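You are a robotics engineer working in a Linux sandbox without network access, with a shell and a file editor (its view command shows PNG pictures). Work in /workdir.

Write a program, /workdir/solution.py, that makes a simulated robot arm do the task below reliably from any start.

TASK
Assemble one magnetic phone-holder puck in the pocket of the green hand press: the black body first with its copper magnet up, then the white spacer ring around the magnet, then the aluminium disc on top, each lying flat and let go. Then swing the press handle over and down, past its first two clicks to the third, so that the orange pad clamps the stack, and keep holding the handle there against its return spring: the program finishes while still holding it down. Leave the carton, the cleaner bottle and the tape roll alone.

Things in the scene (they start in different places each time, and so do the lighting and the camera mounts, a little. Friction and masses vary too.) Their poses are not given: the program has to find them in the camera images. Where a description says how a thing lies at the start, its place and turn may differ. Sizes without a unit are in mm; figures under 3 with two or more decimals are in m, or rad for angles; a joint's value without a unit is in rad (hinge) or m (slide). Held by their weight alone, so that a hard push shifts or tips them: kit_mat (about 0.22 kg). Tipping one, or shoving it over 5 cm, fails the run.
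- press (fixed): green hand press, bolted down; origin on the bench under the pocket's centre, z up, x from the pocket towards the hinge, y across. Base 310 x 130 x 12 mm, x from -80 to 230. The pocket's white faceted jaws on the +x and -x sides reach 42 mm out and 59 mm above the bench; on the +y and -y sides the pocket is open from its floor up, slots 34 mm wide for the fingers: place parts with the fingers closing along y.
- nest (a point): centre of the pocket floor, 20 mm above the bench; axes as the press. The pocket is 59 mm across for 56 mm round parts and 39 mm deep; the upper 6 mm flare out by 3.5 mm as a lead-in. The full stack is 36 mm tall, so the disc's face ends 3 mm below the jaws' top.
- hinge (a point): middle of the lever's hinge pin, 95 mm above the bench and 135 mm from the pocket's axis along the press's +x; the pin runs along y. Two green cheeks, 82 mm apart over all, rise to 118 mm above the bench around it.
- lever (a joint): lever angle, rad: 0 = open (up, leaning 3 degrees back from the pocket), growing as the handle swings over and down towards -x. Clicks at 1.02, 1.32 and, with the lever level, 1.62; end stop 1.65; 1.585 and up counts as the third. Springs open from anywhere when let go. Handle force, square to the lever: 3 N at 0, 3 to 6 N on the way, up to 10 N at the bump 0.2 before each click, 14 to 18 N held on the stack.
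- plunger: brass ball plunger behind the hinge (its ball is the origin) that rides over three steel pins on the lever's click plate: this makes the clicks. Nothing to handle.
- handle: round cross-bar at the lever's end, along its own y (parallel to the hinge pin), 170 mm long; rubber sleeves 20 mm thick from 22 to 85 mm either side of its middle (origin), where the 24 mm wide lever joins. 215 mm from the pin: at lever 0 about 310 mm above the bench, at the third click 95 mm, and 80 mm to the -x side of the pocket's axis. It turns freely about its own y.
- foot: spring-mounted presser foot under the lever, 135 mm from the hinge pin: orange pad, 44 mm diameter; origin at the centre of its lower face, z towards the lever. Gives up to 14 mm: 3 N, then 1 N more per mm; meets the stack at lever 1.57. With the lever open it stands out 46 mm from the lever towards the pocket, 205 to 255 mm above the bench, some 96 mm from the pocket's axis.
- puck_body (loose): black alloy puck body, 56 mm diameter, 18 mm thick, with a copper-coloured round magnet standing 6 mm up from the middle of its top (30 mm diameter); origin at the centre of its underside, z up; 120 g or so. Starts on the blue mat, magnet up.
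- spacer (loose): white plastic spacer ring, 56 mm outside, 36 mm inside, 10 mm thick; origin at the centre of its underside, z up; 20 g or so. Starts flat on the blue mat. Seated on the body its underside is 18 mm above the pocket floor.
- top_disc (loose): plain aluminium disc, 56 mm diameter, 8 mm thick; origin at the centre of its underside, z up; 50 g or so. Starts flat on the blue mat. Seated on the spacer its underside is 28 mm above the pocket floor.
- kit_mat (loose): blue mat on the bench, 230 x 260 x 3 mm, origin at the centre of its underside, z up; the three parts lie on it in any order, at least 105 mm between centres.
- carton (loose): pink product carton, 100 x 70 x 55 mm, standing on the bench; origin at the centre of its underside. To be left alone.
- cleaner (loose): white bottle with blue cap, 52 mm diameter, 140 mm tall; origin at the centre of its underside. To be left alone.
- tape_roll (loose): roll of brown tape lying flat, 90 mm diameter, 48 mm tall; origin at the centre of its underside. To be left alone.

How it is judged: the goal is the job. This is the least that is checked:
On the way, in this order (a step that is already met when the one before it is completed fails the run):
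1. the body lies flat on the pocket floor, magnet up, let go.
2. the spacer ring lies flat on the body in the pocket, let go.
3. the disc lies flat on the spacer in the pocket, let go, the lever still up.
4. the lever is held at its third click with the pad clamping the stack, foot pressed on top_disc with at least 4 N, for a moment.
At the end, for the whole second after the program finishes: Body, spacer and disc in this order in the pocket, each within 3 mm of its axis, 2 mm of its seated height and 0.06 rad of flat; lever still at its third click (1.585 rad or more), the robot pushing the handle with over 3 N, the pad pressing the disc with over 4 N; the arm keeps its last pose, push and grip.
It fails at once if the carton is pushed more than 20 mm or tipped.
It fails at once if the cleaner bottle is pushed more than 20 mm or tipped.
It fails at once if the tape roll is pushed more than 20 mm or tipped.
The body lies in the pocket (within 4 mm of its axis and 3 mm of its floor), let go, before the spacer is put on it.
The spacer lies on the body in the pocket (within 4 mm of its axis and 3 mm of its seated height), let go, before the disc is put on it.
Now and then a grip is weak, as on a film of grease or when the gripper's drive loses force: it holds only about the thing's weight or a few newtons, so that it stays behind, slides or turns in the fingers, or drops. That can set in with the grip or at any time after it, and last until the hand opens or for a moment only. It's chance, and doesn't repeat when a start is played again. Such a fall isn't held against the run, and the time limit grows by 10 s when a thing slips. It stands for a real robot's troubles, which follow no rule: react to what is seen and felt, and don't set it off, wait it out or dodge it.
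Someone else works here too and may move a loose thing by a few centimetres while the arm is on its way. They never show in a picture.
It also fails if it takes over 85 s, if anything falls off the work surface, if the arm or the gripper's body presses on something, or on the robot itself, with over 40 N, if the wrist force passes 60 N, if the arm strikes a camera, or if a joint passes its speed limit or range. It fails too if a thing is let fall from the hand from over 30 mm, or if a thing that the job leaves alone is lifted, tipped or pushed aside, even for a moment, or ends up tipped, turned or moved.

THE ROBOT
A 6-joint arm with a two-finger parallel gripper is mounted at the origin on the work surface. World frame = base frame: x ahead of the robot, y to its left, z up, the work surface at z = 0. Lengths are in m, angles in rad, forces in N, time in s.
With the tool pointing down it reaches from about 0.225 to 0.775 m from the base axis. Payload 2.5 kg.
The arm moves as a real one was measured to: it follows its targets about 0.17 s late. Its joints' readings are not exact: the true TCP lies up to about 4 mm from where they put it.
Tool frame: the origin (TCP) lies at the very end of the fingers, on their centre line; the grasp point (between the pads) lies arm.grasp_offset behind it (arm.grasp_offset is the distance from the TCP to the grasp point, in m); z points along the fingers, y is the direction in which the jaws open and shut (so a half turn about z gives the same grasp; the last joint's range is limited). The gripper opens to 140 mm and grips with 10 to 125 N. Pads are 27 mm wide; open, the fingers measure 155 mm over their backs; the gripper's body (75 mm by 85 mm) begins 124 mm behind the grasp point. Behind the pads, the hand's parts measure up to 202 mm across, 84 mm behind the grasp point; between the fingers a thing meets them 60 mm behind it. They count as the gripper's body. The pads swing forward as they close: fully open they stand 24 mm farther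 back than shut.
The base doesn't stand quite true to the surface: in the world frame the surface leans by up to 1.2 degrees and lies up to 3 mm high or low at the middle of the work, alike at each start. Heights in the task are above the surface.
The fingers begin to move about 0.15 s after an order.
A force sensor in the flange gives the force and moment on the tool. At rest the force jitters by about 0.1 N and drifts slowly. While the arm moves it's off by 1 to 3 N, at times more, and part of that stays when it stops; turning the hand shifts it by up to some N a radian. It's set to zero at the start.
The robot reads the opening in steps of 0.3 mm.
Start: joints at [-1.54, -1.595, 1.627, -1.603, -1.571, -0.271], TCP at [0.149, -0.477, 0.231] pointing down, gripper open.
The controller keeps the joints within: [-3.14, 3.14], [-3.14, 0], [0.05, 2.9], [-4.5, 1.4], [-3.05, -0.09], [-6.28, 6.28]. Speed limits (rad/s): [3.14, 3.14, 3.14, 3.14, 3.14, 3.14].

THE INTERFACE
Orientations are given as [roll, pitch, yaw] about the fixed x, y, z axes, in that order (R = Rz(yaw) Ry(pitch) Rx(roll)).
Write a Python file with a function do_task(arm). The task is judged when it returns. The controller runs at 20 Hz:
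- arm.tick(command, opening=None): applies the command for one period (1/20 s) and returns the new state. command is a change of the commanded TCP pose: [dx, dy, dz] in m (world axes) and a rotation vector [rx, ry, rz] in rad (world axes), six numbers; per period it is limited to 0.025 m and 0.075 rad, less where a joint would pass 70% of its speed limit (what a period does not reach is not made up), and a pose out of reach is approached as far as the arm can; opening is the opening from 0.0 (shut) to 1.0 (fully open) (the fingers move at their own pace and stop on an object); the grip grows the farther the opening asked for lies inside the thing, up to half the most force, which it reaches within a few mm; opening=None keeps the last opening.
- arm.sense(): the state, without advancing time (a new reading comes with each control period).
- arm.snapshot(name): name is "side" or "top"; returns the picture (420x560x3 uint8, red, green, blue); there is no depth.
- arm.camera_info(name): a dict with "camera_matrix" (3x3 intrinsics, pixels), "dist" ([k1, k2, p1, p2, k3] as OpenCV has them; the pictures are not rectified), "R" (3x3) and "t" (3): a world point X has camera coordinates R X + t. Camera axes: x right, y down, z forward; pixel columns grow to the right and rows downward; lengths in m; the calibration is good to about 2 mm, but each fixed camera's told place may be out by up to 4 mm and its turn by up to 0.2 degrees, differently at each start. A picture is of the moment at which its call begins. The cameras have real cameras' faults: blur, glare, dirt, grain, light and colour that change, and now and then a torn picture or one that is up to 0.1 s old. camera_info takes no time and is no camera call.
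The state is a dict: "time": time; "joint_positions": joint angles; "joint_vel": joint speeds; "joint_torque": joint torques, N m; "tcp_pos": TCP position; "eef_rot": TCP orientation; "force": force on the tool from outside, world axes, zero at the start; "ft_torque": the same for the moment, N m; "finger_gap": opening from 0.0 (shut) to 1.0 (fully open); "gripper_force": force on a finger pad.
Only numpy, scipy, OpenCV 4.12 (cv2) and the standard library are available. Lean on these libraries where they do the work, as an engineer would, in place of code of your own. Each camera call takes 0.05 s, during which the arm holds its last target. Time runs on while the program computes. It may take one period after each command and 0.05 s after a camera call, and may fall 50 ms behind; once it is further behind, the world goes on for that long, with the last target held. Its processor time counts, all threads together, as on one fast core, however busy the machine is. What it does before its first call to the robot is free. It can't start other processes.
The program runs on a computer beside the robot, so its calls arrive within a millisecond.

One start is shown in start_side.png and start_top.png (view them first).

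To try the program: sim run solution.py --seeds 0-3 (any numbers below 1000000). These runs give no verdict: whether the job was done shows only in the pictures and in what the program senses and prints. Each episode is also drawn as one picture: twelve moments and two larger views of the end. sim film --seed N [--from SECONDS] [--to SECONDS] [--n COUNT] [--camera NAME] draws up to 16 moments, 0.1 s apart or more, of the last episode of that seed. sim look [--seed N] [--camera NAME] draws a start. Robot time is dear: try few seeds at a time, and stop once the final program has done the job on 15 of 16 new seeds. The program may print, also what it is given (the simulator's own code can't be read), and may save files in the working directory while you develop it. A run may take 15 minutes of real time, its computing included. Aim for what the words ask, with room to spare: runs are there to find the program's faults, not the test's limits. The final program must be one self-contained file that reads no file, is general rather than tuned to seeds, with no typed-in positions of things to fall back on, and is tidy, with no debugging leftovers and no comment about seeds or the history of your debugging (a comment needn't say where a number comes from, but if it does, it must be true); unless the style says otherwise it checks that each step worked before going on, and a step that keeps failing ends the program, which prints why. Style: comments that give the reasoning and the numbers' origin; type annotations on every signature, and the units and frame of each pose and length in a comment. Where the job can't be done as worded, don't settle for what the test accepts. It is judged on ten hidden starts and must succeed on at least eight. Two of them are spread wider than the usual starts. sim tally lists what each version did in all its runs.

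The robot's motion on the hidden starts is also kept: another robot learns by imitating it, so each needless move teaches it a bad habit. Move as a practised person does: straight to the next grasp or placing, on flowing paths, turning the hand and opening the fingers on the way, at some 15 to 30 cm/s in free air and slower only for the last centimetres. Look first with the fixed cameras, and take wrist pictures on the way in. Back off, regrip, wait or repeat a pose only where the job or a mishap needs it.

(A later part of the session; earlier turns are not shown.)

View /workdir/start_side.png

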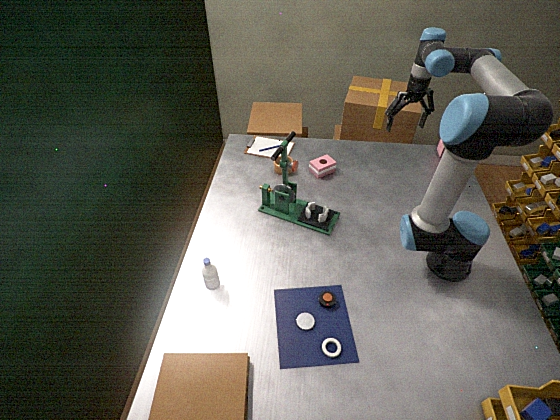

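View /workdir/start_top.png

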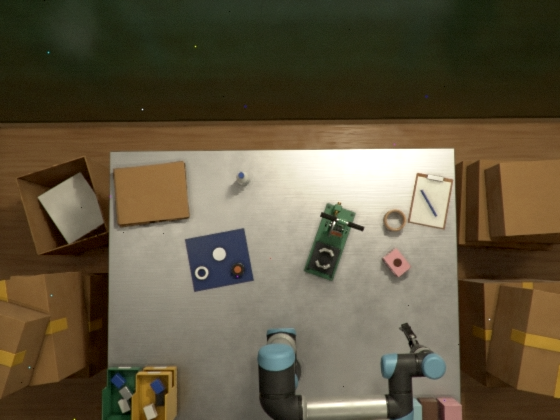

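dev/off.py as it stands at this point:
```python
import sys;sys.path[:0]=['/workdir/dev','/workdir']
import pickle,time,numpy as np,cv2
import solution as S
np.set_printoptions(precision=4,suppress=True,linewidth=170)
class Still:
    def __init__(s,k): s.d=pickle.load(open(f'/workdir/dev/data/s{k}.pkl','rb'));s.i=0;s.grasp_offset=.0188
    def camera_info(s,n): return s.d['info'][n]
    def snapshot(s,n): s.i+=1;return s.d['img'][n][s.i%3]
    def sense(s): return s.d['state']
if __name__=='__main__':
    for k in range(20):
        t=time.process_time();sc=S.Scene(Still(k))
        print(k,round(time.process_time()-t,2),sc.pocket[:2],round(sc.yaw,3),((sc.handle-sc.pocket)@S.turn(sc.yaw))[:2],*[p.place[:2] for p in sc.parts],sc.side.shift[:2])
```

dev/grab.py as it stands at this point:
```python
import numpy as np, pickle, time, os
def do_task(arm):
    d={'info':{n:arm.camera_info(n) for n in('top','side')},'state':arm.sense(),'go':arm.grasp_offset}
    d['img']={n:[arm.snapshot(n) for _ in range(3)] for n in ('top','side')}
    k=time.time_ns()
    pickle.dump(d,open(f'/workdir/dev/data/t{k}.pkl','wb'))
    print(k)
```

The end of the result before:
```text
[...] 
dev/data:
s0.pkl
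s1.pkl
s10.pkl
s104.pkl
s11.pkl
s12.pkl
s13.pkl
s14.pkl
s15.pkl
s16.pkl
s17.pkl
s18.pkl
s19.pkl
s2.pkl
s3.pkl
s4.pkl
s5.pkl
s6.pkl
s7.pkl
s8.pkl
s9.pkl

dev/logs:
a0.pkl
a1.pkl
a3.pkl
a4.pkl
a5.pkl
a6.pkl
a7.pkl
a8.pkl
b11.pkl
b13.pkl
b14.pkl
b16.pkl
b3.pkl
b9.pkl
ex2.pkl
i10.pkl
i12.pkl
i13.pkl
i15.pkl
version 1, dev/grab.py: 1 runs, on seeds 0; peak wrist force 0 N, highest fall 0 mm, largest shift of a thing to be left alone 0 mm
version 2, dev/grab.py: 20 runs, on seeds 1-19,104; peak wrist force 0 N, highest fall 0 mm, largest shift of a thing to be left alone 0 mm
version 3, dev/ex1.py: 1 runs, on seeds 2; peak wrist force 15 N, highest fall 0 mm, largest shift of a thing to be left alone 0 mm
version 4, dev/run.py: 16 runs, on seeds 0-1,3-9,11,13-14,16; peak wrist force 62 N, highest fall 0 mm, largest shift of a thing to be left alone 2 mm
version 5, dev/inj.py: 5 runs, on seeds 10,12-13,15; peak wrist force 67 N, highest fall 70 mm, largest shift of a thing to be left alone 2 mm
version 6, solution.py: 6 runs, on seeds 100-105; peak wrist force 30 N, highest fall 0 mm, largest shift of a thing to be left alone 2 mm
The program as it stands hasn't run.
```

```bash
cd /workdir && sed -n 286,322p solution.py; cat > dev/perc.py <<'E'
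import sys;sys.path.insert(0,'dev')
from off import *
for k in sys.argv[1:]:
    t=time.process_time()
    try: sc=S.Scene(Still(k))
    except S.Failure as e: print(k,'FAIL',e);continue
    t=time.process_time()-t
    a=Still(k);pic=sc.shoot_both()
    out=[]
    for p in sc.parts:
        pts=S.lattice(p.place,(0.03,0.03),S.PITCH)
        out.append('%.2f/%.2f'%tuple(S.peak(sc.scores(p,c,pic[c],pts),pts)[0] for c in (sc.top,sc.side)))
    print(k,'%.2f'%t,sc.watcher.name,sc.pocket[:2].round(3),round(sc.yaw,2),*[p.place[:2].round(3) for p in sc.parts],'shift',(sc.side.shift[:2]*1e3).round(1),'off',(sc.offset[:2]*1e3).round(1),len(sc.sightings),*out)
E
python3 dev/perc.py $(seq 0 19) 104
```

```text

def rim_score(part: Part, view: Array) -> Array:
    """Share of the part's rims along which the view has an edge, for a centre at each cell.

    Edge directions are doubled, so it is all one whether the part is lighter or darker than its
    ground: on the bare steel bench it may be either.
    """
    view = cv2.GaussianBlur(view, (0, 0), 0.6)
    gx, gy = cv2.Sobel(view, -1, 1, 0), cv2.Sobel(view, -1, 0, 1)
    energy = (gx * gx + gy * gy).sum(2)
    energy += 4 * np.median(energy) + 50  # so that grain does not count as edges
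    cosine, sine = (gx * gx - gy * gy).sum(2) / energy, (2 * gx * gy).sum(2) / energy
    x, y, _ = cv2.split(lattice(np.zeros(3), (PATTERN, PATTERN), PITCH))
    ring = sum(np.exp(-((np.hypot(x, y) - radius) / 0.002) ** 2) for radius in (0.028, part.inner) if radius)
    ring, angle = ring / ring.sum(), 2 * np.arctan2(y, x)
    return cv2.filter2D(cosine, -1, ring * np.cos(angle)) + cv2.filter2D(sine, -1, ring * np.sin(angle))


def part_score(part: Part, view: Array) -> Array:
    """How much a view (cells PITCH apart) looks like the part centred on each cell, up to 1.

    Colour or shape will do: glare takes away the one, a dark ground the other. The rims alone do
    not tell the parts apart, so the caller rules out the places of the others.
    """
    red, green, blue = cv2.split(view)
    rims = rim_score(part, view)
    if part.name != "body":  # light on the dark mat
        radius = radii(PATTERN, PITCH)
        return np.maximum(correlate(red + green, (radius >= part.inner) & (radius < 0.028)), rims)
    # Copper within black. A correlation is blind to strength, so the middle must also be truly redder.
    radius = radii(0.024, PITCH)
    middle, collar = radius < 0.012, (radius > 0.018) & (radius < 0.026)
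    contrast = cv2.filter2D(warmth(view), -1, middle / middle.sum() - collar / collar.sum())
    copper = correlate(np.maximum(red - blue, 0), radius < part.inner) * np.clip(contrast / 0.06, 0, 1)
    return np.maximum(copper, np.minimum(correlate(red, radius < part.inner), rims))


0 0.24 side [ 0.427 -0.063] -0.59 [0.54  0.228] [0.421 0.379] [0.439 0.24 ] shift [-6.  -1.4] off [-1.1 -3.3] 1 0.96/0.97 0.96/0.94 0.98/0.96
1 0.23 side [ 0.504 -0.083] -0.17 [0.489 0.219] [0.624 0.211] [0.593 0.332] shift [ 7.  -6.6] off [ 8.1 -6.9] 1 0.95/0.98 0.97/0.94 0.99/0.97
2 0.24 side [ 0.447 -0.237] -0.55 [0.577 0.328] [0.643 0.252] [0.531 0.213] shift [-1.6  5.2] off [-1.1  0.5] 1 0.94/0.98 0.97/0.92 0.98/0.96
3 0.24 side [ 0.421 -0.108] -0.33 [0.397 0.263] [0.48  0.378] [0.39  0.356] shift [-0.8  4.4] off [0.1 4. ] 1 0.95/0.96 0.97/0.91 0.99/0.97
4 0.24 side [ 0.458 -0.114] -0.56 [0.409 0.331] [0.362 0.251] [0.503 0.295] shift [-2.6 -4.6] off [ 3.5 -4.9] 1 0.94/0.96 0.95/0.88 0.99/0.97
5 0.23 side [ 0.463 -0.175] -0.47 [0.504 0.203] [0.558 0.274] [0.55  0.121] shift [0.3 2.7] off [ 3.9 -1.8] 1 0.98/0.78 0.97/0.84 0.99/0.94
6 0.23 side [ 0.434 -0.196] -0.42 [0.456 0.257] [0.564 0.274] [0.503 0.135] shift [1.5 6.5] off [3.6 1.4] 1 0.94/0.98 0.98/0.96 0.99/0.97
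7 0.24 side [0.53  0.042] -0.49 [0.508 0.301] [0.493 0.435] [0.422 0.346] shift [-4.1  4.9] off [-3.5  1.2] 1 0.94/0.97 0.97/0.94 0.99/0.96
8 0.24 top [0.51  0.022] -0.23 [0.472 0.284] [0.454 0.407] [0.366 0.287] shift [-1.5  0.8] off [4.4 4.8] 1 0.94/0.97 0.97/0.94 0.99/0.93
9 0.23 side [ 0.457 -0.077] -0.24 [0.47  0.315] [0.381 0.307] [0.437 0.172] shift [-4.9  4.2] off [-3.  -2.6] 1 0.89/0.98 0.95/0.95 0.98/0.97
10 0.23 side [ 0.495 -0.235] -0.52 [0.577 0.251] [0.534 0.384] [0.483 0.297] shift [-2.8  3.7] off [ 2.  -4.3] 1 0.95/0.93 0.97/0.95 0.98/0.96
11 0.25 side [ 0.455 -0.21 ] -0.58 [0.489 0.228] [0.411 0.284] [0.395 0.2  ] shift [9.1 1.4] off [6.4 0.9] 0 0.97/0.98 0.95/0.91 0.97/0.95
12 0.24 side [0.498 0.01 ] -0.51 [0.579 0.24 ] [0.587 0.344] [0.657 0.291] shift [-0.8 -1.8] off [ 1.3 -3.8] 1 0.94/0.98 0.98/0.95 0.99/0.97
13 0.24 side [0.555 0.057] -0.49 [0.545 0.386] [0.634 0.276] [0.523 0.257] shift [-13.1  -7.2] off [-7.2 -4.6] 1 0.95/0.98 0.97/0.93 0.99/0.94
14 0.22 side [ 0.464 -0.234] -0.21 [0.49  0.143] [0.602 0.189] [0.488 0.244] shift [ 4.1 -0.7] off [1.5 0.3] 1 0.96/0.97 0.97/0.95 0.99/0.94
15 0.24 side [ 0.465 -0.085] -0.58 [0.444 0.183] [0.57  0.216] [0.494 0.281] shift [-0.2  0.5] off [ 1.7 -0.7] 1 0.95/0.97 0.97/0.95 0.99/0.96
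16 0.24 side [ 0.444 -0.201] -0.44 [0.553 0.045] [0.484 0.131] [0.589 0.126] shift [6.5 5.2] off [6.4 5.7] 1 0.94/0.88 0.97/0.61 0.99/0.94
17 0.23 side [ 0.433 -0.059] -0.43 [0.465 0.289] [0.534 0.208] [0.392 0.357] shift [ 6.7 -7.3] off [ 7.  -5.2] 1 0.95/0.97 0.98/0.91 0.97/0.94
18 0.24 side [ 0.399 -0.144] -0.56 [0.441 0.276] [0.498 0.358] [0.414 0.356] shift [-0.9  1.4] off [ 1.2 -4.4] 1 0.95/0.98 0.95/0.95 0.99/0.95
19 0.22 side [ 0.426 -0.145] -0.58 [0.592 0.224] [0.501 0.245] [0.668 0.279] shift [-4.   2.3] off [-5.6 -0.2] 1 0.95/0.92 0.97/0.88 0.99/0.97
104 0.23 top [ 0.513 -0.115] -0.53 [0.465 0.16 ] [0.405 0.29 ] [0.498 0.285] shift [2.2 1.4] off [5.7 0.9] 1 0.94/0.40 0.97/0.39 0.99/0.69
```

```bash
cd /workdir && sim run dev/grab.py --seeds 211,213,217,220,239,241,243,247,248,265,267,278,282,286,296,301,320,323,332,333 > /tmp/out.txt 2>&1; head -12 /tmp/out.txt; python3 - <<'P'
import re,os
t=open('/tmp/out.txt').read()
for b in re.split(r'(?m)^(?=seed \d+)',t):
    s=re.match(r'seed (\d+)',b);k=re.search(r'(\d{19})',b)
    if s and k: os.rename(f'/workdir/dev/data/t{k[1]}.pkl',f'/workdir/dev/data/s{s[1]}.pkl')
P
cat > dev/perc.py <<'E'
import sys;sys.path.insert(0,'dev')
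from off import *
for k in sys.argv[1:]:
    t=time.process_time()
    try: sc=S.Scene(Still(k))
    except S.Failure as e: print(k,'FAIL',e);continue
    t=time.process_time()-t
    pic=sc.shoot_both();w=sc.watcher
    out=[]
    for p in sc.parts:
        o=[]
        for c in (sc.top,sc.side):
            sc.watcher=c
            b,r=sc.search_near(p,pic[c]);d=S.across(sc.refine(p,c,pic[c],r)-p.place)
            o.append('%.2f(%.1f)'%(b,d*1e3))
        out.append('/'.join(o))
    print(k,'%.2f'%t,w.name,sc.pocket[:2].round(3),round(sc.yaw,2),'shift',(sc.side.shift[:2]*1e3).round(1),'off',(sc.offset[:2]*1e3).round(1),len(sc.sightings),*out)
E
python3 dev/perc.py 5 8 16 104 211 213 217 220 239 241 243 247 248 265 267 278 282 286 296 301 320 323 332 333
```

```text
seed 211: ran (1.6 s)
  peaks (forces smoothed over 0.04 s; joint_speed as a share of its limit): {'wrist_N': 0.02, 'joint_speed': 0.0}
  printed:
    1799227324260680539
seed 213: ran (1.6 s)
  peaks (forces smoothed over 0.04 s; joint_speed as a share of its limit): {'wrist_N': 0.02, 'joint_speed': 0.0}
  printed:
    1799227324394815275
seed 217: ran (1.6 s)
  peaks (forces smoothed over 0.04 s; joint_speed as a share of its limit): {'wrist_N': 0.02, 'joint_speed': 0.0}
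  printed:
    1799227324250784872
5 0.25 side [ 0.463 -0.175] -0.47 shift [0.3 2.7] off [ 3.9 -1.8] 1 0.98(0.1)/0.86(0.0) 0.99(0.0)/0.94(0.7) 0.99(0.1)/0.96(1.4)
8 0.25 top [0.51  0.022] -0.23 shift [-1.5  0.8] off [4.4 4.8] 1 0.94(0.1)/0.97(0.1) 0.99(0.0)/0.99(0.2) 0.99(0.0)/0.99(4.7)
16 0.25 side [ 0.444 -0.201] -0.44 shift [6.5 5.2] off [6.4 5.7] 1 0.94(0.0)/0.88(0.4) 0.99(0.1)/0.88(0.6) 0.99(0.1)/0.97(2.9)
104 0.25 top [ 0.513 -0.115] -0.53 shift [2.2 1.4] off [5.7 0.9] 1 0.94(0.0)/0.67(0.7) 0.99(0.0)/0.66(0.5) 0.99(0.0)/0.96(5.8)
211 0.24 side [ 0.496 -0.045] -0.31 shift [0.8 9.2] off [6.2 4.3] 1 0.97(0.0)/0.98(0.0) 0.97(0.0)/0.98(1.1) 0.99(0.0)/0.97(0.3)
213 0.24 side [ 0.5   -0.156] -0.42 shift [ 1.7 -6.9] off [ 4.6 -2.6] 1 0.95(0.1)/0.97(1.0) 0.99(0.0)/0.98(0.4) 0.99(0.0)/0.98(0.6)
217 0.22 side [ 0.482 -0.032] -0.3 shift [-5.8 -2. ] off [-3.4 -4.6] 1 0.94(0.0)/0.94(0.1) 0.99(0.0)/0.96(1.2) 1.00(0.0)/0.98(0.8)
220 0.23 side [ 0.484 -0.089] -0.17 shift [1.5 0.5] off [0.  2.8] 1 0.95(0.1)/0.97(0.3) 0.99(0.0)/0.98(0.2) 0.99(0.0)/0.98(2.0)
239 0.24 side [ 0.41  -0.132] -0.41 shift [-1.1  9.5] off [3.2 3.9] 1 0.95(0.0)/0.96(0.6) 0.98(0.1)/0.99(0.2) 0.99(0.1)/0.98(0.8)
241 0.25 side [ 0.409 -0.131] -0.4 shift [2.1 2.7] off [1.8 0.1] 1 0.94(0.0)/0.97(0.4) 0.97(0.0)/0.99(0.2) 0.98(0.1)/0.98(0.1)
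243 0.22 top [ 0.442 -0.109] -0.17 shift [ 4.3 -2.7] off [4.1 1.6] 1 0.94(0.0)/0.85(0.5) 0.99(0.0)/0.95(1.5) 1.00(0.0)/0.94(5.4)
247 0.24 side [ 0.408 -0.173] -0.33 shift [2.4 0.5] off [ 6.1 -2.4] 1 0.87(0.0)/0.97(0.0) 0.99(0.0)/0.96(2.4) 0.99(0.2)/0.98(0.4)
248 0.25 side [ 0.441 -0.147] -0.25 shift [-0.6 -0.6] off [1.6 2.4] 1 0.93(0.0)/0.96(0.0) 0.98(0.0)/0.97(1.7) 0.97(0.0)/0.99(3.5)
265 0.24 side [ 0.489 -0.137] -0.27 shift [-1.4  4.6] off [ 0.9 -0.1] 1 0.94(0.1)/0.97(0.1) 0.98(0.0)/0.99(0.0) 0.99(0.1)/0.98(0.4)
267 0.24 side [ 0.44  -0.244] -0.59 shift [-1.6 -1.2] off [ 2.1 -0.6] 1 0.95(0.1)/0.98(0.4) 0.98(0.0)/0.99(1.4) 0.99(0.0)/0.99(0.1)
278 0.24 side [ 0.471 -0.253] -0.33 shift [1.6 9. ] off [5.  1.4] 1 0.96(0.1)/0.90(0.3) 0.99(0.0)/0.97(0.2) 0.99(0.1)/0.99(0.6)
282 0.25 side [ 0.457 -0.263] -0.27 shift [ 2.8 -0.1] off [2.5 0.7] 1 0.95(0.0)/0.92(0.5) 0.99(0.0)/0.96(0.9) 0.99(0.1)/0.98(0.1)
286 0.25 side [0.452 0.029] -0.46 shift [-0.2 -3.1] off [ 1.3 -1.6] 1 0.93(0.1)/0.96(0.1) 0.99(0.0)/0.99(0.4) 0.99(0.0)/0.97(1.0)
296 0.25 top [ 0.486 -0.151] -0.53 shift [-0.4  5.7] off [-0.6  6.1] 1 0.94(0.1)/0.87(0.0) 0.99(0.1)/0.96(1.1) 1.00(0.0)/0.98(3.5)
301 0.23 top [ 0.434 -0.127] -0.18 shift [1.1 4.9] off [-1.3  5.5] 1 0.94(0.0)/0.36(19.7) 0.99(0.0)/0.95(0.1) 0.99(0.1)/0.95(4.5)
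320 0.23 side [ 0.454 -0.113] -0.3 shift [5.2 1.9] off [1.5 4.2] 1 0.88(0.1)/0.98(0.4) 0.99(0.0)/0.99(0.3) 0.99(0.1)/0.99(0.0)
323 0.24 top [ 0.484 -0.106] -0.27 shift [-1.6  7.3] off [-1.3  5.1] 1 0.95(0.0)/0.50(0.7) 0.99(0.0)/0.96(0.1) 1.00(0.0)/0.97(0.2)
332 0.24 top [ 0.514 -0.113] -0.3 shift [-1.2  3.1] off [1.9 2.5] 1 0.95(0.1)/0.75(0.4) 0.99(0.0)/0.96(1.0) 0.99(0.1)/0.92(3.6)
333 0.25 side [ 0.444 -0.039] -0.23 shift [ 0.3 -2.3] off [3.7 1.6] 1 0.95(0.0)/0.97(0.4) 0.99(0.1)/0.98(0.4) 0.99(0.0)/0.99(1.4)
```

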